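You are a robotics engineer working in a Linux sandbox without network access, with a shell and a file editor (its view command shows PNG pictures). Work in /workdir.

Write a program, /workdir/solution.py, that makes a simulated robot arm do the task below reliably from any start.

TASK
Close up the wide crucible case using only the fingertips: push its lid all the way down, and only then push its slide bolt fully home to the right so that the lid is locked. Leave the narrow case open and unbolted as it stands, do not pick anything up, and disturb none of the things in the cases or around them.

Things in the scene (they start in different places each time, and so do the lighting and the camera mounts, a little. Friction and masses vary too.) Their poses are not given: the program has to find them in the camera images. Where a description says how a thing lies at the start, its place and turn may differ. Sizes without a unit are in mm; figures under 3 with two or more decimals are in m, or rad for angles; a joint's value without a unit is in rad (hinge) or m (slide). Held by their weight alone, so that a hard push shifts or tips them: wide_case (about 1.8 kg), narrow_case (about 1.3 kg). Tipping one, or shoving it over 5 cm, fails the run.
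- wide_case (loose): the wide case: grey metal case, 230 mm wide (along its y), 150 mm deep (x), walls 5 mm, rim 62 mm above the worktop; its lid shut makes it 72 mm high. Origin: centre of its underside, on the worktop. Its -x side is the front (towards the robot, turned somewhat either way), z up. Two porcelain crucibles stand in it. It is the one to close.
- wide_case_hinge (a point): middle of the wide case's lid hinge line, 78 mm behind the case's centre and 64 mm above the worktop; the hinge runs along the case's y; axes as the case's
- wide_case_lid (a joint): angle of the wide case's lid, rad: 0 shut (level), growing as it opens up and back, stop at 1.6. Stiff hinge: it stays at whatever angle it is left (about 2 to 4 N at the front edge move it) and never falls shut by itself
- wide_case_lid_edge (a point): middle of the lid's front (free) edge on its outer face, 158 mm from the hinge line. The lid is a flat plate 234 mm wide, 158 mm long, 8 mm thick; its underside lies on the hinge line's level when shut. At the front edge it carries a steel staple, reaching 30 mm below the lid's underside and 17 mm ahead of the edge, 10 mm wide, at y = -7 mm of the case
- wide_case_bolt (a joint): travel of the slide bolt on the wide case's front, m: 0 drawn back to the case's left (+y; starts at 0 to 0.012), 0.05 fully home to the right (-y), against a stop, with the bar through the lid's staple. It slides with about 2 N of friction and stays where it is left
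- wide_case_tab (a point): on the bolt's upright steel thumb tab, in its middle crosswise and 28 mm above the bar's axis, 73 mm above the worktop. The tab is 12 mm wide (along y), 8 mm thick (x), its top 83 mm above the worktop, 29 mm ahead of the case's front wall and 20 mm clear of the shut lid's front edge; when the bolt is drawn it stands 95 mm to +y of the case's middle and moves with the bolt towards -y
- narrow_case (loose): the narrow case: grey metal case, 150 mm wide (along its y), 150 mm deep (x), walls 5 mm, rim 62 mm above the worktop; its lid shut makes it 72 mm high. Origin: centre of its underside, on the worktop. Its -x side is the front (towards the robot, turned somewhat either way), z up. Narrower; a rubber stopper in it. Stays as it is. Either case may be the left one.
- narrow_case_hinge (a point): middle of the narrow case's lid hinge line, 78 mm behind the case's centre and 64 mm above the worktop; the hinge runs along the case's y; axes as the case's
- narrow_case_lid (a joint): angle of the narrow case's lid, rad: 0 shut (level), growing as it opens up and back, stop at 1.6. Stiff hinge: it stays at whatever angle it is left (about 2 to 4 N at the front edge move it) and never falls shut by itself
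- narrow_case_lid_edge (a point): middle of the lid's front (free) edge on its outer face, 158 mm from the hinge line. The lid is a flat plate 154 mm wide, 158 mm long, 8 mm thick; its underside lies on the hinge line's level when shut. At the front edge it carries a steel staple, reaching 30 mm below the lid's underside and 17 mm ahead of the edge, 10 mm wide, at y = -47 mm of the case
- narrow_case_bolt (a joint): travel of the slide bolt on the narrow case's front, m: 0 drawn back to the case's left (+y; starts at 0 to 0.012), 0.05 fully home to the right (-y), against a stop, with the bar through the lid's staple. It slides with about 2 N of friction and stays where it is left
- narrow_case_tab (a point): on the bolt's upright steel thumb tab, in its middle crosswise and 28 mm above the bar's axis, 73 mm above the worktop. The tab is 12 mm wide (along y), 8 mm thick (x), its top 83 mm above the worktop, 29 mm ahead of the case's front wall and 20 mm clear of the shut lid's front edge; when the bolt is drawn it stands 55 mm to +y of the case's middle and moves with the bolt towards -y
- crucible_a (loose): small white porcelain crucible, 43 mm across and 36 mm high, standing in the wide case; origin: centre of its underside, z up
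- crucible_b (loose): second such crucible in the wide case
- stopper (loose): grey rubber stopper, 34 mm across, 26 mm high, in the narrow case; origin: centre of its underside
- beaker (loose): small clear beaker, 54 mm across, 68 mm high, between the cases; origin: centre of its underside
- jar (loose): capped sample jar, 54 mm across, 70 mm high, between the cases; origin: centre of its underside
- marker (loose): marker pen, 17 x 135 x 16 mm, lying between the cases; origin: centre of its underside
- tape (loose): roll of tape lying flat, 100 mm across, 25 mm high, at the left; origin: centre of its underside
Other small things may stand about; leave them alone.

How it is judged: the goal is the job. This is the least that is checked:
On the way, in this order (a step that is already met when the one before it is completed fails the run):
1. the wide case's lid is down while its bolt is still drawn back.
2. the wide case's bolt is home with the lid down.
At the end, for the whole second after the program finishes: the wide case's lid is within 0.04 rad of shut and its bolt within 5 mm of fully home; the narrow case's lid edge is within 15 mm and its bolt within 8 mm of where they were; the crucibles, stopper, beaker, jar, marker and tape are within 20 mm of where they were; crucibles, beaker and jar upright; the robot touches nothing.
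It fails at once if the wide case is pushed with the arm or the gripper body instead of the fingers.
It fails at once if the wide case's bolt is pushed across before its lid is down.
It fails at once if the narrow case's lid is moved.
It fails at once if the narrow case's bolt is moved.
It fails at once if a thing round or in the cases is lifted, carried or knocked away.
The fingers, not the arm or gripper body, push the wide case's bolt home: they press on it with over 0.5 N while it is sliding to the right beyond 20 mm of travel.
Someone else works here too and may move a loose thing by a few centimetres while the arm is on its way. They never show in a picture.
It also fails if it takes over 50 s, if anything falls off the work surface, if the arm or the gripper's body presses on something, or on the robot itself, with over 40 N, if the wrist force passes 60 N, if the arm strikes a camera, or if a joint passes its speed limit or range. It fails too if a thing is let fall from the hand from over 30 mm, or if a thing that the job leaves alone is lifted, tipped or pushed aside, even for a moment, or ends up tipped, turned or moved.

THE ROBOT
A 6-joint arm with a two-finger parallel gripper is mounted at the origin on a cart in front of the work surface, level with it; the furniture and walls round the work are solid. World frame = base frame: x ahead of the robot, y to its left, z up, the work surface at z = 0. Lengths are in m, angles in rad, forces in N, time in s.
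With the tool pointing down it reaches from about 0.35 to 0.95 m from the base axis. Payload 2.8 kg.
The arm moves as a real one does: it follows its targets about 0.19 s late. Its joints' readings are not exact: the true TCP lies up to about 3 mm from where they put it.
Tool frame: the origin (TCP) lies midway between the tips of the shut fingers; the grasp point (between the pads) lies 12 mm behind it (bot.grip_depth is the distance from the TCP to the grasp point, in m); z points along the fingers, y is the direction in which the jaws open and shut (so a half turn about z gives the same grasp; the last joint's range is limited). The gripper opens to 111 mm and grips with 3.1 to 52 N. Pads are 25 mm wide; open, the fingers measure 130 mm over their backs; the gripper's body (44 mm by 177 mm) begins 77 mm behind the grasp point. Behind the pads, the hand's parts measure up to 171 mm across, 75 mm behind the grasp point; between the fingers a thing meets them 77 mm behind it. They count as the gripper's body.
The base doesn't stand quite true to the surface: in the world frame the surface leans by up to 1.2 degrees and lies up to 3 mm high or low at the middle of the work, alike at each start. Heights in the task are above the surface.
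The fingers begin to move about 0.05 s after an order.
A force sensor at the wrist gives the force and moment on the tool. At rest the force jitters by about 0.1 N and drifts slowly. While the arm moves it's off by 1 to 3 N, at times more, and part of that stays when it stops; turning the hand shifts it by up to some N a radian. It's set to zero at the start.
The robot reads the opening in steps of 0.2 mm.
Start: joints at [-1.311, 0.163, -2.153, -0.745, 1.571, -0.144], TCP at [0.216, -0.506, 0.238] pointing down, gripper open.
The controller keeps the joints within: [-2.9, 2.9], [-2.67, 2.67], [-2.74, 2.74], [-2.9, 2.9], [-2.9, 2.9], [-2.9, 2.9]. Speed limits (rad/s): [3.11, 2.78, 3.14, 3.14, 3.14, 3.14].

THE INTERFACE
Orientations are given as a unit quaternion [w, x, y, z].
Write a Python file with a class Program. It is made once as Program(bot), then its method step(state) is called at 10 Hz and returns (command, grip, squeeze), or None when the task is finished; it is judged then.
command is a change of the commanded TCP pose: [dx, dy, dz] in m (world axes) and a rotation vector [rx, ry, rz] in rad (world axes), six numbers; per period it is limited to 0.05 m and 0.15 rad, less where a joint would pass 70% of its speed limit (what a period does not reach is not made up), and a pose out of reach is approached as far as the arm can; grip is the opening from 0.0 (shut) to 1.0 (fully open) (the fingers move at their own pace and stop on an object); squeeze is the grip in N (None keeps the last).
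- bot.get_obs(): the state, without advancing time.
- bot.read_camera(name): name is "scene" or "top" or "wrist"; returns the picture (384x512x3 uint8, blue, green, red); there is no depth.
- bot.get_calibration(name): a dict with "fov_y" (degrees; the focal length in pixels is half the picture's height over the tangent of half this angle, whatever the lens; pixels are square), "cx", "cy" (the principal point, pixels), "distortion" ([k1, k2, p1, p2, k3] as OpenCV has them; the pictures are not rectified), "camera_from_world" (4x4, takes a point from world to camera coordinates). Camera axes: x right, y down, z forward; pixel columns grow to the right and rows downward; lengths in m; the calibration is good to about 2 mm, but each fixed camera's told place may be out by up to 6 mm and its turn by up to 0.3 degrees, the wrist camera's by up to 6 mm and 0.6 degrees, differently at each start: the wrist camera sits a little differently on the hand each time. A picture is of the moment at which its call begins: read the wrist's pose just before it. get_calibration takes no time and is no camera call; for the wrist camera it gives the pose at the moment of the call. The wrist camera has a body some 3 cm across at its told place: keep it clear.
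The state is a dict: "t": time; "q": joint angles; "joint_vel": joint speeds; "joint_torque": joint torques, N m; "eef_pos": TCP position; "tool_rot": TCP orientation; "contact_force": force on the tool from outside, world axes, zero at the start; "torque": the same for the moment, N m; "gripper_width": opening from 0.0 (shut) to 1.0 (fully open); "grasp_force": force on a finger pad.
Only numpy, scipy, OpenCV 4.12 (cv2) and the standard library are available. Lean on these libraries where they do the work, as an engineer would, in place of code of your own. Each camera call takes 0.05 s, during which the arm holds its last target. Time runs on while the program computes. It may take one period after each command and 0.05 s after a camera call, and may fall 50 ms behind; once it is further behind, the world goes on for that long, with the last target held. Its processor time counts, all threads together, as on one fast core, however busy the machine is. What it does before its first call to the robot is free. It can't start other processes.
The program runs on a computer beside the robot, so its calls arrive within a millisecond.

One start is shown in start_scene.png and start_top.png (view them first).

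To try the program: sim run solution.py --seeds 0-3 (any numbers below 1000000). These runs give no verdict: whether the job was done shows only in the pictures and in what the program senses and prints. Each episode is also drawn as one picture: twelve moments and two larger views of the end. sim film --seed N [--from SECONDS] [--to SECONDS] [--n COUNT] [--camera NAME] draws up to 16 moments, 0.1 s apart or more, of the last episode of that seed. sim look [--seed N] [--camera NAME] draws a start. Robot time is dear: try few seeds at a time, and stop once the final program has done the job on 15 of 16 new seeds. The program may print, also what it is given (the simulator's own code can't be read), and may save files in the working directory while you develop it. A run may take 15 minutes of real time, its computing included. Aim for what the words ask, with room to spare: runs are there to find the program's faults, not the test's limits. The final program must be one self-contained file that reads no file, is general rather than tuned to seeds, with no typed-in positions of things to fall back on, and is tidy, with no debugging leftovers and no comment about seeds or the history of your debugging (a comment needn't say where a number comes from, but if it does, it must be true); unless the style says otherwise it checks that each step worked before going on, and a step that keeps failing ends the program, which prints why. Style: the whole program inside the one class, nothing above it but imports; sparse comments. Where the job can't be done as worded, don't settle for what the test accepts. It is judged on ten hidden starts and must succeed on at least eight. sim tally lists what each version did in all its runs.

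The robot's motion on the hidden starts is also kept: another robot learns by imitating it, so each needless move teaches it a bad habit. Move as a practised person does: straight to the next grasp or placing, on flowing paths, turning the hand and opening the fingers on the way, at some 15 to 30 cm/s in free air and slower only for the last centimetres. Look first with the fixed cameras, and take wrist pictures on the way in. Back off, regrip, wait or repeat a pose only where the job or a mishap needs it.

View /workdir/start_scene.png

View /workdir/start_top.png

```bash
cd /workdir; ls -la; sim --help; sim run --help; sim look --help; sim film --help; nproc; python3 -V
```

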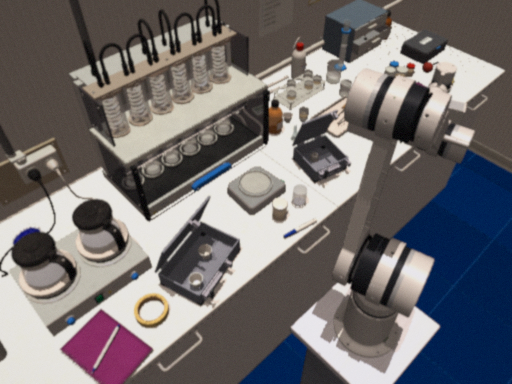

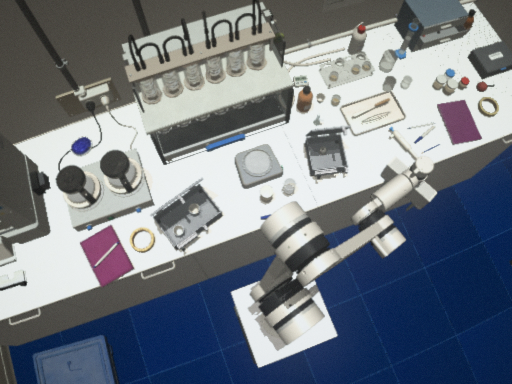

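```text
total 676
drwxr-xr-x  3 agent agent   4096 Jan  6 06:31 .
drwxr-xr-x 23 root  root    4096 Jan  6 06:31 ..
drwxr-xr-x  2 agent agent   4096 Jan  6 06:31 pics
-rw-r--r--  1 agent agent 343140 Jan  1  1970 start_scene.png
-rw-r--r--  1 agent agent 333916 Jan  1  1970 start_top.png
usage: sim [-h] {run,look,film,tally} ...

positional arguments:
  {run,look,film,tally}

options:
  -h, --help            show this help message and exit
usage: sim run [-h] [--seeds SEEDS] [--film] program

positional arguments:
  program

options:
  -h, --help     show this help message and exit
  --seeds SEEDS
  --film
usage: sim look [-h] [--seed SEED] [--camera CAMERA]

options:
  -h, --help       show this help message and exit
  --seed SEED
  --camera CAMERA
usage: sim film [-h] [--seed SEED] [--from START] [--to STOP] [--n N]
                [--camera CAMERA]

options:
  -h, --help       show this help message and exit
  --seed SEED
  --from START
  --to STOP
  --n N
  --camera CAMERA
4
Python 3.13.15
```

```bash
cd /workdir; for s in 1 2 3; do sim look --seed $s; done; sim look --seed 1 --camera wrist; ls pics; python3 -c "import cv2,scipy,numpy;print(cv2.__version__,scipy.__version__,numpy.__version__)"; pip list 2>/dev/null
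```

```bash
cd /workdir; cat > probe.py <<'E'
import numpy as np, cv2, pickle, time
class Program:
    def __init__(s,bot):
        s.bot=bot
    def step(s,st):
        b=s.bot
        out={'st':st}
        for n in ('top','scene','wrist'):
            out[n]=(b.read_camera(n),b.get_calibration(n))
            print(n,out[n][1])
        print(st, b.grip_depth, [a for a in dir(b) if a[0]!='_'])
        pickle.dump(out,open('data/start_%d.pkl'%int(time.time()*1000),'wb'))
        return None
E
mkdir -p data; sim run probe.py --seeds 0-1; ls data pics
```

```text
picture: /workdir/pics/look_1.png
picture: /workdir/pics/look_2.png
picture: /workdir/pics/look_3.png
picture: /workdir/pics/look_4.png
look_1.png
look_2.png
look_3.png
look_4.png
4.12.0 1.16.1 2.3.5
```

```text
seed 0: ran (1.45 s)
  peaks (forces smoothed over 0.04 s; joint_speed as a share of its limit): {'wrist_N': 0.03, 'joint_speed': 0.0}
  printed:
    top {'fov_y': 48.017811531850626, 'cx': 247.95953472153514, 'cy': 183.46166647007965, 'distortion': array([-0.1402732,  0.       ,  0.       ,  0.       ,  0.       ]), 'camera_from_world': array([[-0.31141363, -0.95025273, -0.00642572,  0.11986799],
           [-0.88682761,  0.29304425, -0.357298  ,  0.51087189],
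           [ 0.34140642, -0.10556896, -0.93396834,  1.60708926],
           [ 0.        ,  0.        ,  0.        ,  1.        ]])}
    scene {'fov_y': 45.976840020973256, 'cx': 262.46308007672496, 'cy': 185.83910667659504, 'distortion': array([0.00548415, 0.        , 0.        , 0.        , 0.        ]), 'camera_from_world': array([[-0.73415052, -0.67850363, -0.02560935,  0.30150657],
           [-0.4994311 ,  0.56517478, -0.65661713,  0.36752914],
           [ 0.45999086, -0.4692657 , -0.75378917,  1.31570341],
           [ 0.        ,  0.        ,  0.        ,  1.        ]])}
    wrist {'fov_y': 49.45107418748557, 'cx': 255.86343532539806, 'cy': 193.33265401707146, 'distortion': array([-0.11599776,  0.        ,  0.        ,  0.        ,  0.        ]), 'camera_from_world': array([[-9.19318847e-01, -3.93512978e-01, -6.27097280e-04,
            -1.60521959e-02],
           [-3.76717458e-01,  8.79618576e-01,  2.90439524e-01,
             4.87248612e-01],
           [-1.13740116e-01,  2.67242767e-01, -9.56893144e-01,
             5.66289734e-01],
           [ 0.00000000e+00,  0.00000000e+00,  0.00000000e+00,
             1.00000000e+00]])}
    {'t': 0.0, 'q': array([-1.31142425,  0.16306258, -2.15377832, -0.74448102,  1.57079967,
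           -0.14447448]), 'joint_vel': array([ 0.00138468, -0.00100091, -0.00335897, -0.00125029, -0.00267163,
           -0.0003764 ]), 'joint_torque': array([-1.56790185e-01, -3.00241987e+01,  2.24848017e+01, -4.37316558e+00,
           -2.31988189e-04,  1.63903201e-03]), 'eef_pos': array([ 0.21597462, -0.50535303,  0.23786803]), 'tool_rot': array([-5.21398251e-04,  8.34553028e-01, -5.50927066e-01, -5.82516316e-04]), 'contact_force': array([0., 0., 0.]), 'torque': array([-8.48443154e-05, -1.19378662e-03,  7.22133944e-04]), 'grasp_force': 0.0, 'gripper_width': 0.9998377793799567} 0.0115 ['PlanningError', 'get_calibration', 'get_obs', 'grip_depth', 'read_camera']
seed 1: ran (1.45 s)
  peaks (forces smoothed over 0.04 s; joint_speed as a share of its limit): {'wrist_N': 0.03, 'joint_speed': 0.0}
  printed:
    top {'fov_y': 48.017811531850626, 'cx': 247.95953472153514, 'cy': 183.46166647007965, 'distortion': array([-0.1402732,  0.       ,  0.       ,  0.       ,  0.       ]), 'camera_from_world': array([[-0.36544554, -0.93065528, -0.01817434,  0.12380858],
           [-0.87281235,  0.34938687, -0.34077472,  0.47829346],
           [ 0.32349367, -0.10867181, -0.9399693 ,  1.61117917],
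           [ 0.        ,  0.        ,  0.        ,  1.        ]])}
    scene {'fov_y': 45.976840020973256, 'cx': 262.46308007672496, 'cy': 185.83910667659504, 'distortion': array([0.00548415, 0.        , 0.        , 0.        , 0.        ]), 'camera_from_world': array([[-0.70143013, -0.71263339, -0.01222392,  0.33687523],
           [-0.52983088,  0.53281971, -0.65983513,  0.38597666],
           [ 0.47673369, -0.45635163, -0.75131097,  1.31087159],
           [ 0.        ,  0.        ,  0.        ,  1.        ]])}
    wrist {'fov_y': 49.45107418748557, 'cx': 255.86343532539806, 'cy': 193.33265401707146, 'distortion': array([-0.11599776,  0.        ,  0.        ,  0.        ,  0.        ]), 'camera_from_world': array([[-9.19318847e-01, -3.93512978e-01, -6.27097280e-04,
            -1.60512338e-02],
           [-3.76717458e-01,  8.79618576e-01,  2.90439524e-01,
             4.87250232e-01],
           [-1.13740116e-01,  2.67242767e-01, -9.56893144e-01,
             5.66283842e-01],
           [ 0.00000000e+00,  0.00000000e+00,  0.00000000e+00,
             1.00000000e+00]])}
    {'t': 0.0, 'q': array([-1.31138947,  0.16309445, -2.15382682, -0.74451564,  1.5708095 ,
           -0.14438249]), 'joint_vel': array([-8.44133646e-04,  5.70248652e-04, -2.88359735e-03, -4.30288062e-05,
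            3.53047463e-03,  2.43584962e-03]), 'joint_torque': array([-1.55914712e-01, -3.00294927e+01,  2.24867998e+01, -4.37256603e+00,
            4.22922480e-03,  3.78370019e-03]), 'eef_pos': array([ 0.21599012, -0.50532883,  0.23783517]), 'tool_rot': array([-5.40249320e-04,  8.34537250e-01, -5.50950933e-01, -5.96361653e-04]), 'contact_force': array([0., 0., 0.]), 'torque': array([0.01383667, 0.00922391, 0.00521381]), 'grasp_force': 0.0, 'gripper_width': 0.9998377793799567} 0.0115 ['PlanningError', 'get_calibration', 'get_obs', 'grip_depth', 'read_camera']
2 run
data:
start_1799217153442.pkl
start_1799217154657.pkl

pics:
look_1.png
look_2.png
look_3.png
look_4.png
```

View /workdir/pics/look_1.png

View /workdir/pics/look_2.png

View /workdir/pics/look_4.png

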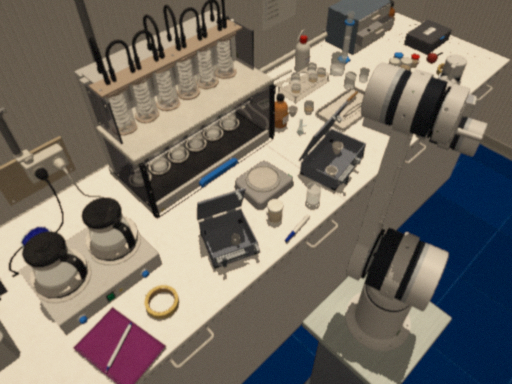

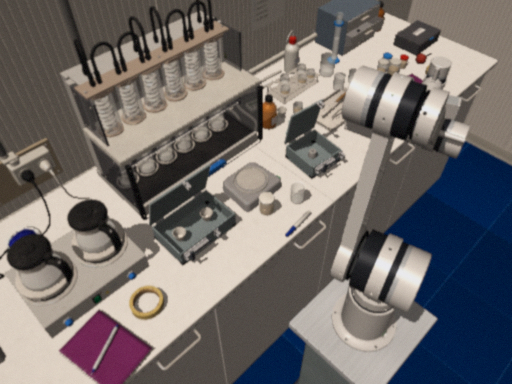

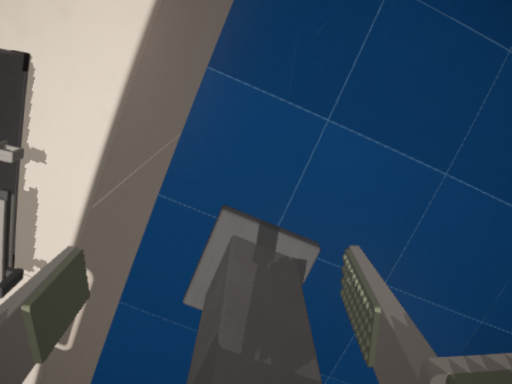

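```bash
cd /workdir; sim run probe.py --seeds 2-15 >/dev/null; ls data | wc -l
cat > util.py <<'E'
import numpy as np, cv2, pickle, glob
def KD(c):
    f=192/np.tan(np.radians(c['fov_y'])/2)
    return np.array([[f,0,c['cx']],[0,f,c['cy']],[0,0,1]]),np.array(c['distortion'])
def proj(c,P):
    K,D=KD(c);T=c['camera_from_world']
    Q=np.asarray(P,float)@T[:3,:3].T+T[:3,3]
    x=Q[...,:2]/Q[...,2:]
    r=(x**2).sum(-1,keepdims=True)
    return x*(1+D[0]*r)*K[0,0]+K[:2,2]
def rect(im,c,z,res=0.002):
    xs=np.arange(0.9,0.25,-res);ys=np.arange(0.65,-0.65,-res)
    X,Y=np.meshgrid(xs,ys,indexing='ij')
    uv=proj(c,np.stack([X,Y,X*0+z],-1)).astype(np.float32)
    return cv2.remap(im,uv[...,0],uv[...,1],cv2.INTER_CUBIC)
def load(): return [pickle.load(open(f,'rb')) for f in sorted(glob.glob('data/start_*'))]
E
python3 -c "
from util import *
D=load()
for k in (0,1):
  ims=[rect(*d['top'],0.03) for d in D[8*k:8*k+8]]
  cv2.imwrite('m%d.png'%k,np.vstack([np.hstack(ims[i:i+2]) for i in range(0,8,2)]))
d=D[0]
from scipy.spatial.transform import Rotation as R
st=d['st'];Rt=R.from_quat(st['tool_rot'],scalar_first=True).as_matrix()
W=np.linalg.inv(d['wrist'][1]['camera_from_world'])
print(Rt, Rt.T@W[:3,:3], Rt.T@(W[:3,3]-st['eef_pos']))
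for n in ('top','scene'): print(np.linalg.inv(d[n][1]['camera_from_world'])[:3,3])
"
```

View /workdir/m0.png

View /workdir/m1.png

```text
16
[[ 3.92905428e-01 -9.19578797e-01 -4.00070295e-04]
 [-9.19577508e-01 -3.92905556e-01  1.55884838e-03]
 [-1.59067376e-03 -2.44584346e-04 -9.99998705e-01]] [[ 6.61315985e-04 -9.57353787e-01 -2.88917442e-01]
 [ 9.99999709e-01  7.43324402e-04 -1.74128080e-04]
 [ 3.81461561e-04 -2.88917243e-01  9.57354000e-01]] [ 0.08091635  0.01591925 -0.16264398]
[-0.05850053  0.12320341  1.67969941]
[-0.18413986  0.63263095  1.2436711 ]
```

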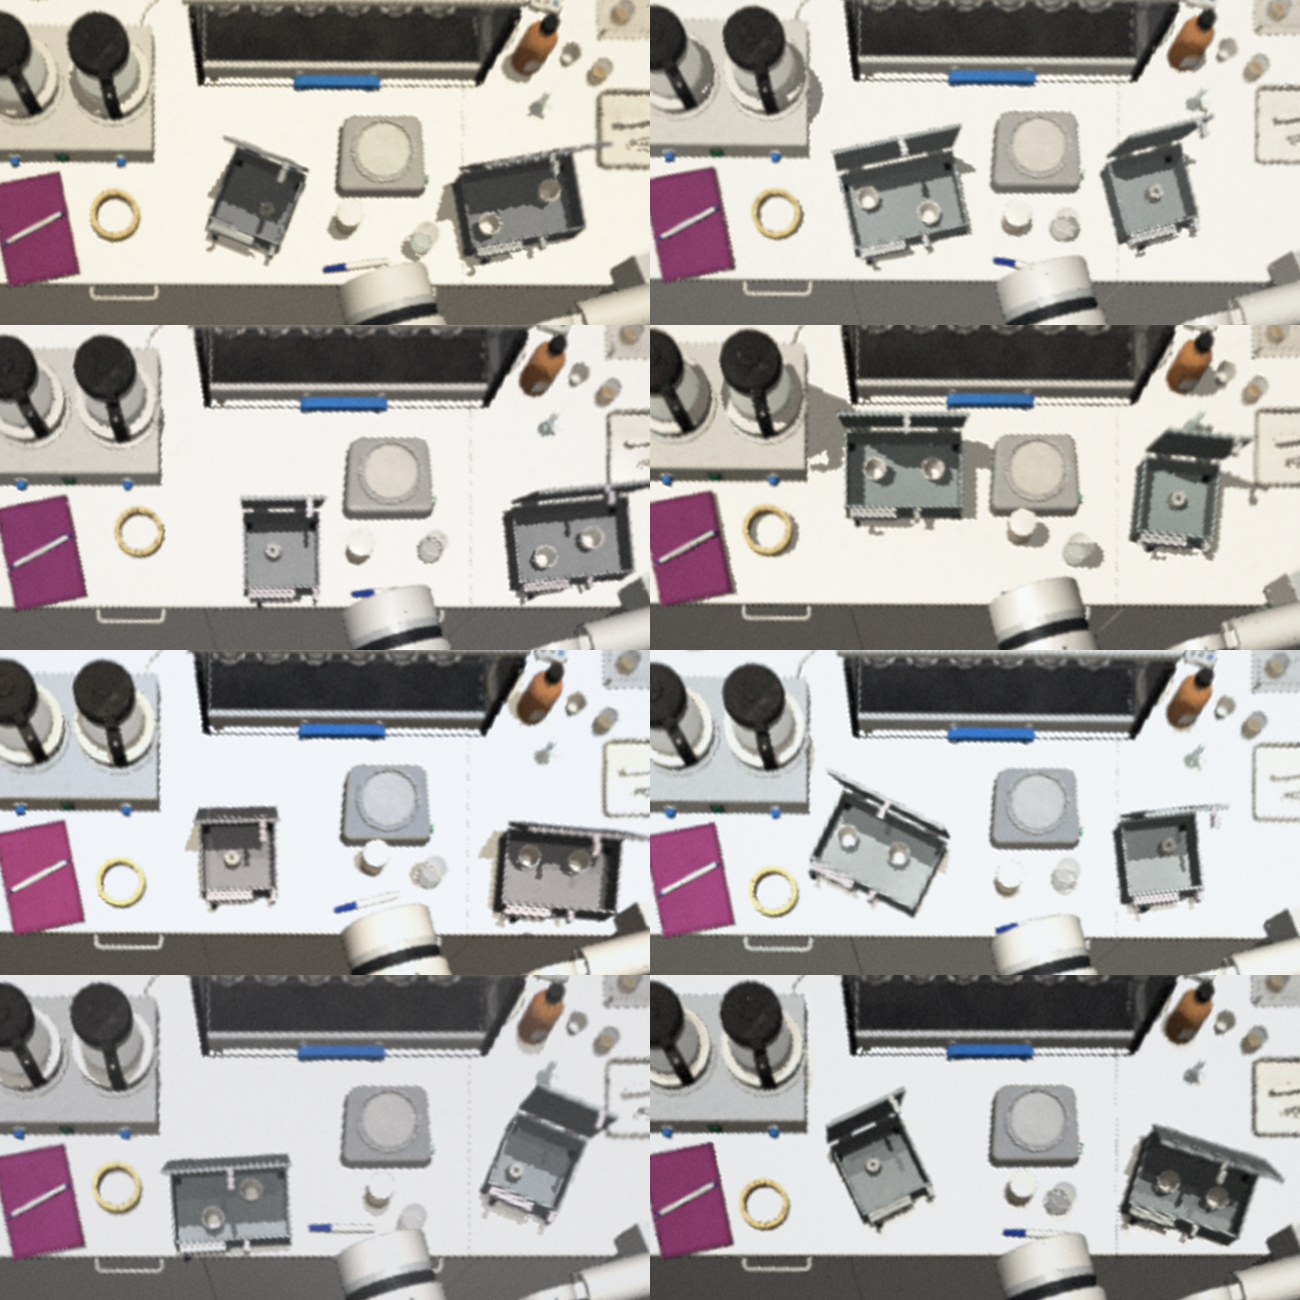

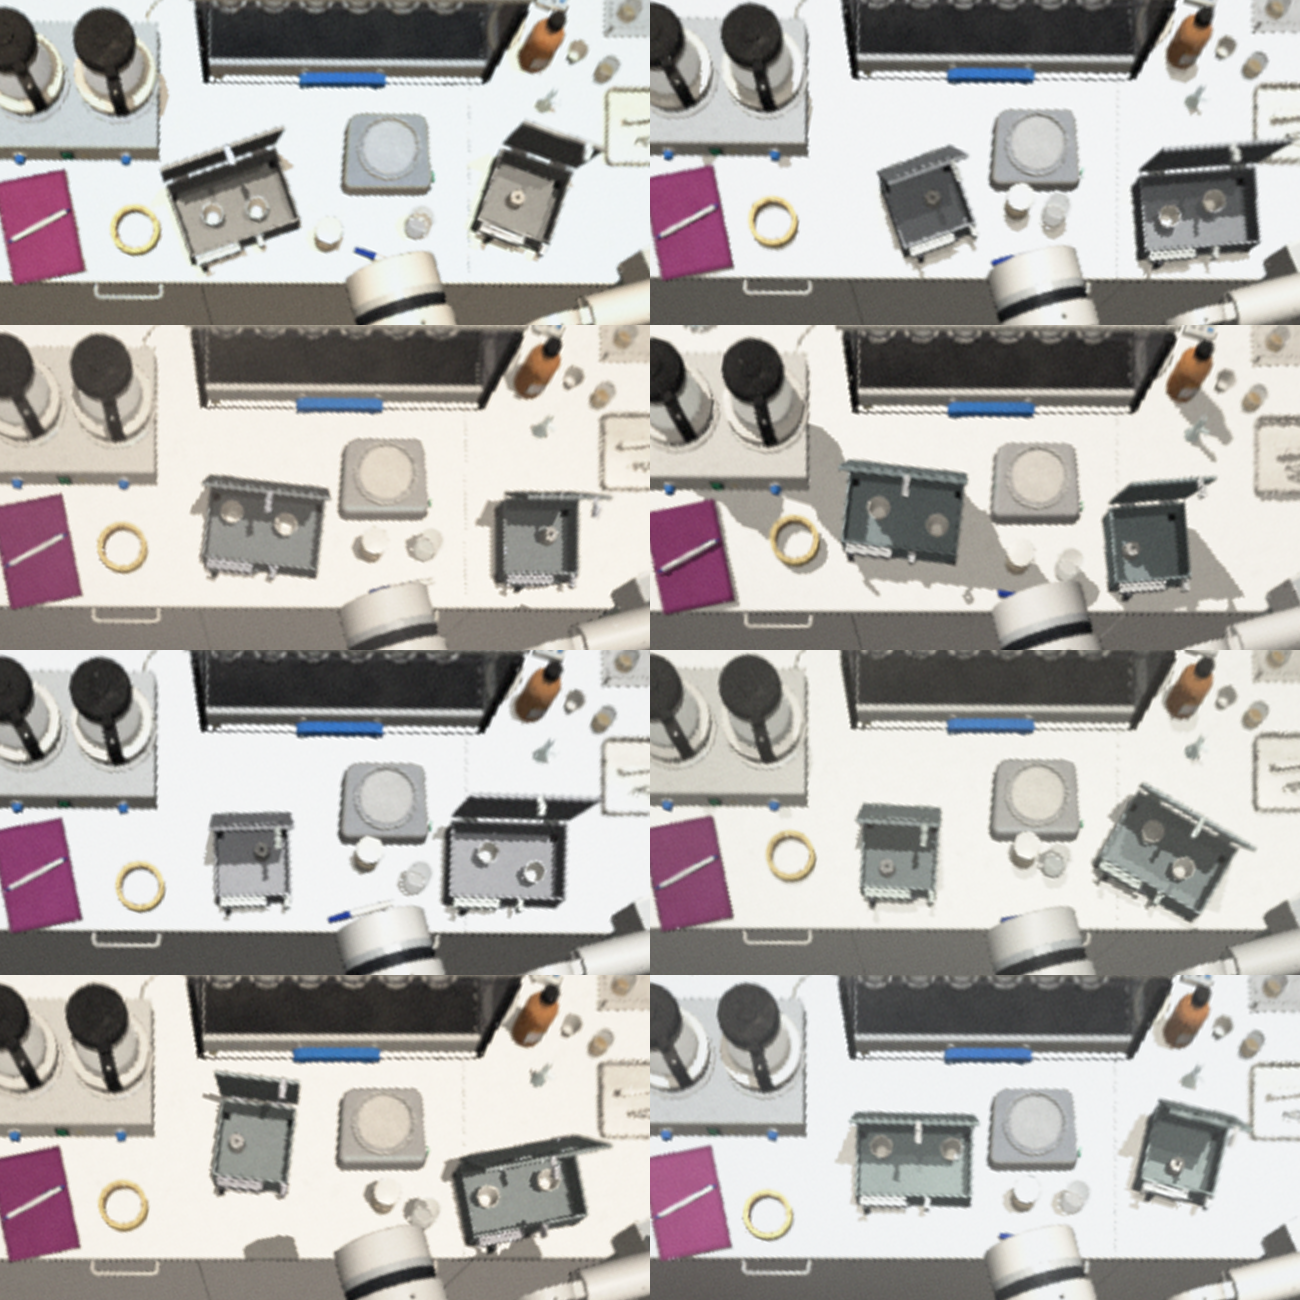

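```bash
cd /workdir; python3 -c "
from util import *
D=load();d=D[3]
a=cv2.resize(d['scene'][0][0:300,50:380],None,fx=3,fy=3,interpolation=cv2.INTER_CUBIC)
b=cv2.resize(d['top'][0][0:300,100:430],None,fx=3,fy=3,interpolation=cv2.INTER_CUBIC)
cv2.imwrite('m0.png',np.hstack([a,b]))
"
```

View /workdir/m0.png

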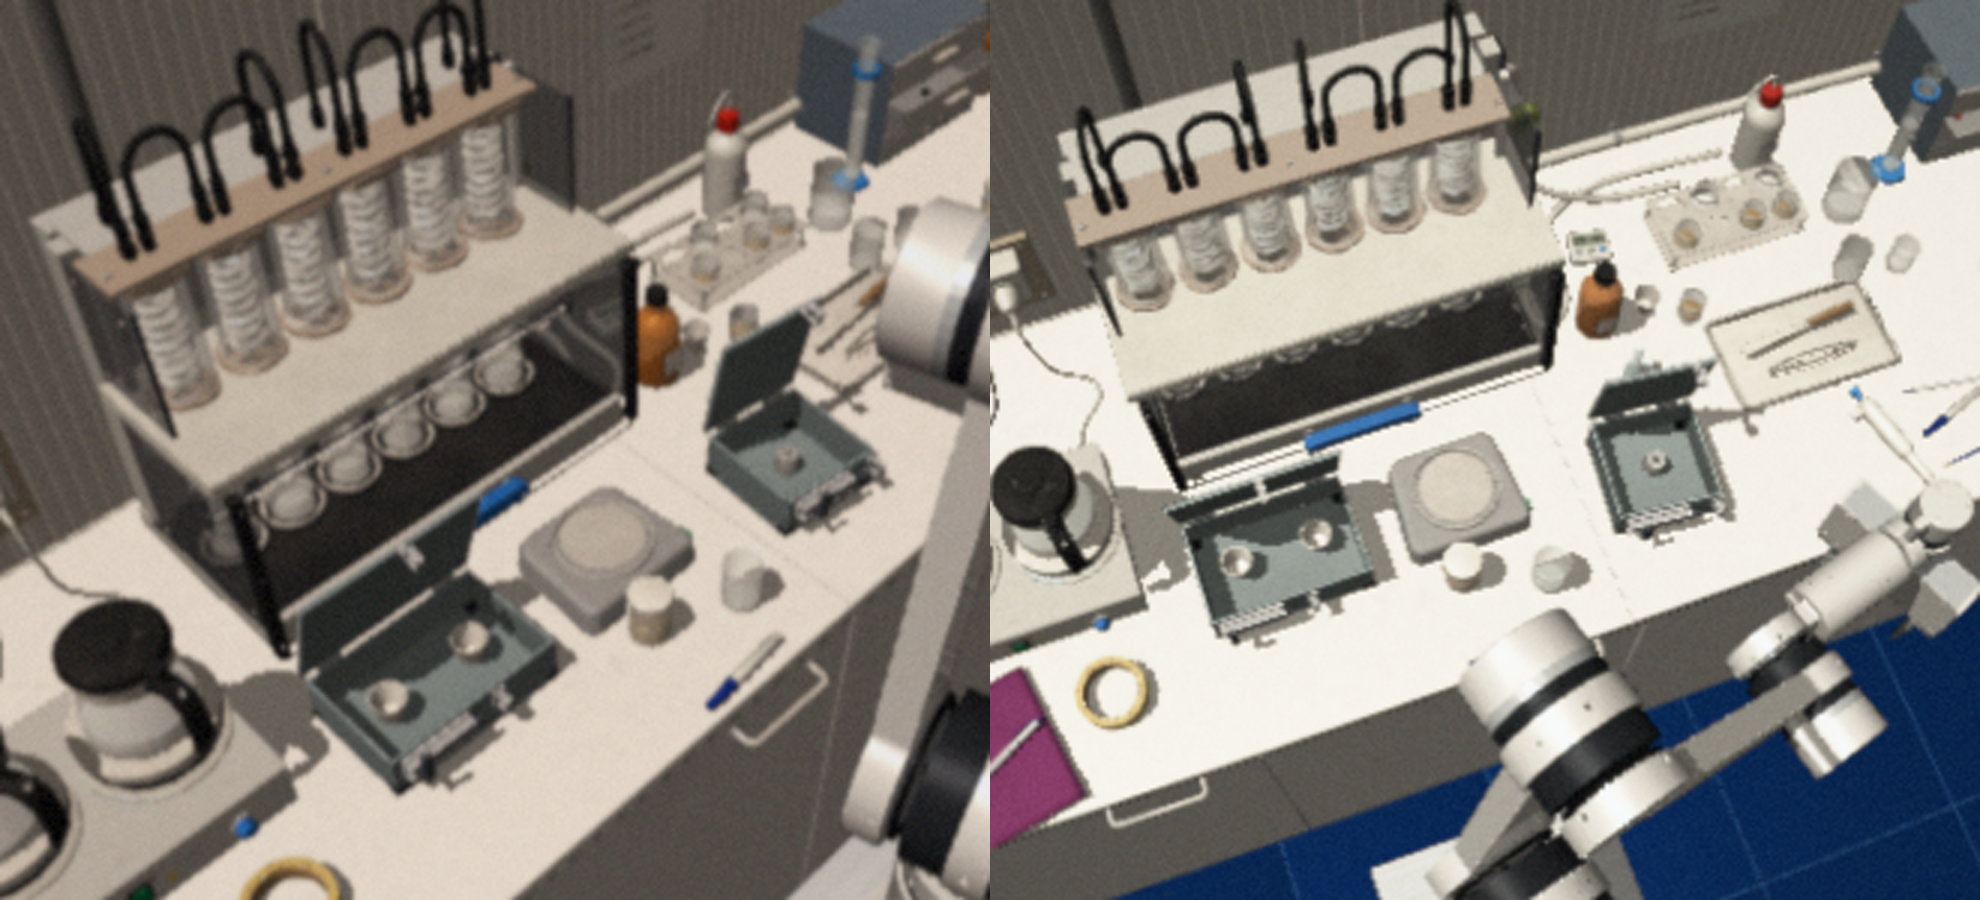

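```bash
cd /workdir; python3 -c "
from util import *
from scipy.optimize import least_squares
D=load();d=D[3]
def tri(a,b):
  a=(np.array(a)+.5)/3-.5+[50,0]; b=(np.array(b)-[990,0]+.5)/3-.5+[100,0]
  r=least_squares(lambda p:np.r_[proj(d['scene'][1],p)-a,proj(d['top'][1],p)-b],[.7,0,.2]);print(r.x.round(3),r.fun.round(1))
tri((232,498),(1146,396));tri((635,255),(1562,268));tri((285,655),(1183,487));tri((632,418),(1548,368))
tri((108,295),(1080,245));tri((537,88),(1508,115));tri((657,292),(1606,268));tri((120,635),(1030,485))
tri((135,310),(1098,280));tri((172,435),(1120,335))
"
```

```text
[0.78  0.234 0.242] [-0.9 -0.3  1.   0.7]
[ 0.761 -0.332  0.258] [-1.  -0.4  0.9  0.8]
[0.758 0.241 0.002] [-0.6 -0.2  0.6  0.5]
[ 0.761 -0.326 -0.006] [-0.2 -0.1  0.2  0.2]
[0.886 0.242 0.448] [-0.2 -0.1  0.3  0.2]
[ 0.881 -0.297  0.443] [-1.2 -0.4  1.1  0.9]
[ 0.827 -0.437  0.108] [-0.8 -0.3  0.7  0.6]
[0.716 0.407 0.23 ] [-1.2 -0.4  1.5  1. ]
[0.832 0.238 0.455] [ 1.4  0.5 -1.6 -1.1]
[0.855 0.241 0.285] [-0.2 -0.1  0.2  0.2]
```

```bash
cd /workdir; cat > probe2.py <<'E'
import numpy as np, cv2, pickle, time
from scipy.spatial.transform import Rotation as R
class Program:
    def __init__(s,bot):
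        s.bot=bot; s.g=s.run(); s.log=[]
    def shot(s,names=('wrist',)):
        for n in names:
            st=s.bot.get_obs();c=s.bot.get_calibration(n);s.log.append((n,st,c,s.bot.read_camera(n)))
    def go(s,p,rot,n,shots=False):
        p0=s.p.copy();r0=s.r;rv=(rot*r0.inv()).as_rotvec()
        last=0
        for i in range(1,n+1):
            u=i/n;u=u*u*(3-2*u)
            if shots and i%3==0:s.shot()
            d=u-last;last=u
            s.p=s.p+d*(p-p0)
            yield np.r_[d*(p-p0),d*rv],0.0,10
            print(round(s.st['t'],3),s.p.round(4),s.st['eef_pos'].round(4),s.st['contact_force'].round(1),round(s.st['gripper_width'],2))
        s.r=rot
    def run(s):
        s.p=s.st['eef_pos'].copy();s.r=R.from_quat(s.st['tool_rot'],scalar_first=True)
        s.shot(('top','scene'))
        D=R.from_euler('x',np.pi)
        yield from s.go(np.array([.40,-.25,.31]),R.from_euler('z',-.5)*D,14)
        yield from s.go(np.array([.60,.14,.29]),D,22,True)
        yield from s.go(s.p.copy(),D,5)
        s.shot(('wrist','top','scene'))
        yield from s.go(np.array([.43,.14,.29]),D,10)
        yield from s.go(np.array([.43,.18,.13]),D,10)
        yield from s.go(s.p.copy(),D,5)
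        s.shot(('wrist','top','scene'))
        pickle.dump(s.log,open('data/fly.pkl','wb'))
    def step(s,st):
        s.st=st
        return next(s.g,None)
E
sim run probe2.py --seeds 3; python3 -c "
from util import *
L=pickle.load(open('data/fly.pkl','rb'))
w=[l[3] for l in L if l[0]=='wrist'];print(len(w))
cv2.imwrite('m0.png',np.vstack([np.hstack(w[-6:-3]),np.hstack(w[-3:])]))
cv2.imwrite('m1.png',np.vstack([np.hstack([cv2.resize(x,None,fx=2,fy=2,interpolation=cv2.INTER_CUBIC) for x in (w[-2],w[-1])]),np.hstack([cv2.resize(x[3],None,fx=2,fy=2,interpolation=cv2.INTER_CUBIC) for x in L[-2:]])]))
"
```

View /workdir/m0.png

View /workdir/m1.png

```text
seed 3: ran (8.65 s)
  peaks (forces smoothed over 0.04 s; joint_speed as a share of its limit): {'wrist_N': 1.02, 'joint_speed': 0.32}
  printed:
    0.2 [ 0.2187 -0.5016  0.2389] [ 0.216  -0.5053  0.2378] [ 0.  -0.2  0. ] 0.98
    0.3 [ 0.2262 -0.4912  0.2418] [ 0.2163 -0.5052  0.2384] [-0.9  0.1 -1.3] 0.88
    0.4 [ 0.2377 -0.4752  0.2463] [ 0.2211 -0.5016  0.2421] [-0.7 -0.8 -0.1] 0.77
    0.5 [ 0.2525 -0.4547  0.2521] [ 0.2299 -0.4883  0.2447] [-1.9 -2.6  0.2] 0.66
    0.6 [ 0.2696 -0.4309  0.2589] [ 0.2427 -0.4706  0.2499] [-0.9  1.2  0.9] 0.55
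    0.7 [ 0.2884 -0.4048  0.2662] [ 0.2581 -0.45    0.2566] [0.2 0.7 0.1] 0.44
    0.8 [ 0.308  -0.3777  0.2739] [ 0.2756 -0.4264  0.2637] [-0.9  0.8 -2.9] 0.33
    0.9 [ 0.3276 -0.3505  0.2816] [ 0.2944 -0.4007  0.2713] [ 0.6  2.2 -1.7] 0.22
    1.0 [ 0.3464 -0.3244  0.289 ] [ 0.3138 -0.3741  0.2792] [-0.4  1.  -1.1] 0.11
    1.1 [ 0.3635 -0.3006  0.2957] [ 0.3329 -0.3477  0.287 ] [ 1.2  0.4 -1.5] 0.02
    1.2 [ 0.3783 -0.2801  0.3015] [ 0.3503 -0.3215  0.2928] [-0.1 -0.3 -0.9] 0.0
    1.3 [ 0.3898 -0.2641  0.306 ] [ 0.3649 -0.2968  0.296 ] [-0.2 -0.6 -0.7] 0.0
    1.4 [ 0.3973 -0.2537  0.3089] [ 0.3781 -0.2772  0.3007] [ 0.4 -0.4 -0.6] 0.0
    1.5 [ 0.4  -0.25  0.31] [ 0.3883 -0.2627  0.3048] [-0.8  0.4 -1.7] 0.0
    1.6 [ 0.4012 -0.2477  0.3099] [ 0.3948 -0.2541  0.3075] [-0.6 -0.5  1.4] 0.0
    1.7 [ 0.4047 -0.2409  0.3095] [ 0.3986 -0.25    0.3092] [ 0.1 -0.1  0.8] 0.0
    1.85 [ 0.4101 -0.2302  0.309 ] [ 0.4028 -0.2436  0.3097] [-0.4 -1.5 -0.1] 0.0
    1.95 [ 0.4174 -0.216   0.3083] [ 0.4067 -0.2371  0.3097] [ 0.3 -2.5 -0.2] 0.0
    2.05 [ 0.4263 -0.1987  0.3074] [ 0.4128 -0.2263  0.3097] [-1.8 -0.3 -0.3] 0.0
    2.2 [ 0.4365 -0.1788  0.3063] [ 0.4233 -0.206   0.3097] [-0.2  0.3 -0.6] 0.0
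    2.3 [ 0.4479 -0.1567  0.3052] [ 0.43   -0.1914  0.3096] [ 1.5 -1.3 -0.4] 0.0
    2.4 [ 0.4601 -0.1328  0.304 ] [ 0.4391 -0.1725  0.3097] [-0.6 -1.4  3. ] 0.0
    2.55 [ 0.473  -0.1076  0.3027] [ 0.4528 -0.142   0.3061] [-1.7 -0.8  0.2] 0.0
    2.65 [ 0.4864 -0.0815  0.3014] [ 0.4626 -0.1234  0.3055] [ 1.3  0.5 -2.6] 0.0
    2.75 [ 0.5   -0.055  0.3  ] [ 0.4746 -0.1008  0.3048] [ 0.9 -0.6  0. ] 0.0
    2.9 [ 0.5136 -0.0285  0.2986] [ 0.4919 -0.0663  0.3023] [-1.5  0.2 -2.5] 0.0
    3.0 [ 0.527  -0.0024  0.2973] [ 0.5023 -0.046   0.3017] [-1.1 -0.6 -1.2] 0.0
    3.1 [0.5399 0.0228 0.296 ] [ 0.5148 -0.0225  0.3013] [-3.6 -0.6 -1.1] 0.0
    3.25 [0.5521 0.0467 0.2948] [0.5316 0.0114 0.2983] [ 0.5 -1.  -1.5] 0.0
    3.35 [0.5635 0.0688 0.2937] [0.5413 0.0304 0.2977] [-0.7 -1.5 -1.4] 0.0
    3.45 [0.5737 0.0887 0.2926] [0.5523 0.0512 0.2976] [-2.   0.4 -0.4] 0.0
    3.6 [0.5826 0.106  0.2917] [0.5665 0.0794 0.295 ] [-1.1  0.2  0.2] 0.0
    3.7 [0.5899 0.1202 0.291 ] [0.5746 0.0937 0.2942] [ 0.7  0.  -0.3] 0.0
    3.8 [0.5953 0.1309 0.2905] [0.5832 0.1081 0.2936] [ 0.7  1.4 -0.6] 0.0
    3.95 [0.5988 0.1377 0.2901] [0.5926 0.1253 0.2911] [ 0.3  0.3 -0.1] 0.0
    4.05 [0.6  0.14 0.29] [0.5965 0.1321 0.291 ] [-0.4 -0.5  0.2] 0.0
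    4.15 [0.6  0.14 0.29] [0.5993 0.1366 0.2917] [ 0.4 -0.2 -0.8] 0.0
    4.25 [0.6  0.14 0.29] [0.6005 0.1387 0.2918] [-0.1 -0.1 -0.3] 0.0
    4.35 [0.6  0.14 0.29] [0.6009 0.1392 0.292 ] [-0.6 -0.4 -0.6] 0.0
    4.45 [0.6  0.14 0.29] [0.6006 0.1394 0.2917] [-0.6 -0.3  0. ] 0.0
    4.55 [0.6  0.14 0.29] [0.6004 0.1395 0.2914] [-0.4 -0.1 -0. ] 0.0
    4.8 [0.5952 0.14   0.29  ] [0.6002 0.1396 0.2908] [-0.5 -0.2 -0.3] 0.0
    4.9 [0.5823 0.14   0.29  ] [0.5999 0.1398 0.2906] [0.  0.4 0.5] 0.0
    5.0 [0.5633 0.14   0.29  ] [0.5908 0.1397 0.2864] [ 0.8 -0.6 -1.2] 0.0
    5.1 [0.5402 0.14   0.29  ] [0.5751 0.1395 0.2852] [-0.  -1.7 -0.8] 0.0
    5.2 [0.515 0.14  0.29 ] [0.5563 0.1396 0.2869] [-0.4 -0.7 -0.5] 0.0
    5.3 [0.4898 0.14   0.29  ] [0.5336 0.1397 0.2878] [ 1.1 -0.2 -1.6] 0.0
    5.4 [0.4667 0.14   0.29  ] [0.5094 0.1397 0.2885] [0.3 0.7 0.6] 0.0
    5.5 [0.4477 0.14   0.29  ] [0.4858 0.1398 0.2894] [-0.6 -0.6 -1. ] 0.0
    5.6 [0.4348 0.14   0.29  ] [0.4654 0.14   0.291 ] [-0.3  0.1 -0.2] 0.0
    5.7 [0.43 0.14 0.29] [0.4499 0.1402 0.293 ] [-1.2  1.3  1.1] 0.0
    5.8 [0.43   0.1411 0.2855] [0.4393 0.1402 0.2934] [-0.7 -0.1 -0.6] 0.0
    5.9 [0.43   0.1442 0.2734] [0.4328 0.1402 0.2893] [-1.6  0.7 -0.4] 0.0
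    6.0 [0.43   0.1486 0.2554] [0.4308 0.1419 0.2833] [-1.6 -0.3  0. ] 0.0
    6.1 [0.43   0.1541 0.2337] [0.4308 0.1452 0.2712] [ 0.2 -1.1  0.5] 0.0
    6.2 [0.43 0.16 0.21] [0.431  0.1498 0.2528] [-1.1 -1.8  0.4] 0.0
    6.3 [0.43   0.1659 0.1863] [0.4313 0.1551 0.231 ] [-1.1  0.5  0.2] 0.0
    6.4 [0.43   0.1714 0.1646] [0.4314 0.1609 0.2077] [ 1.1  1.8 -2.1] 0.0
    6.5 [0.43   0.1758 0.1466] [0.4312 0.1665 0.1845] [-0.8 -0.3  0.3] 0.0
    6.6 [0.43   0.1789 0.1345] [0.4306 0.1714 0.1633] [ 0.3 -0.1  1.8] 0.0
    6.7 [0.43 0.18 0.13] [0.4296 0.1753 0.1461] [-0.5  1.5 -1.1] 0.0
    6.8 [0.43 0.18 0.13] [0.4288 0.1776 0.1349] [ 0.1 -0.1 -1.5] 0.0
    6.9 [0.43 0.18 0.13] [0.429  0.1788 0.131 ] [-0.1 -0.1 -1.2] 0.0
    7.0 [0.43 0.18 0.13] [0.4301 0.1793 0.1317] [ 0.2 -0.3 -0.1] 0.0
    7.1 [0.43 0.18 0.13] [0.4306 0.1795 0.1324] [-0.1 -0.1 -0.2] 0.0
    7.2 [0.43 0.18 0.13] [0.4307 0.1796 0.1324] [-0.2 -0.3 -0.2] 0.0
seed 3 drawn, picture: /workdir/pics/film_17_3.png
1 run
9
```

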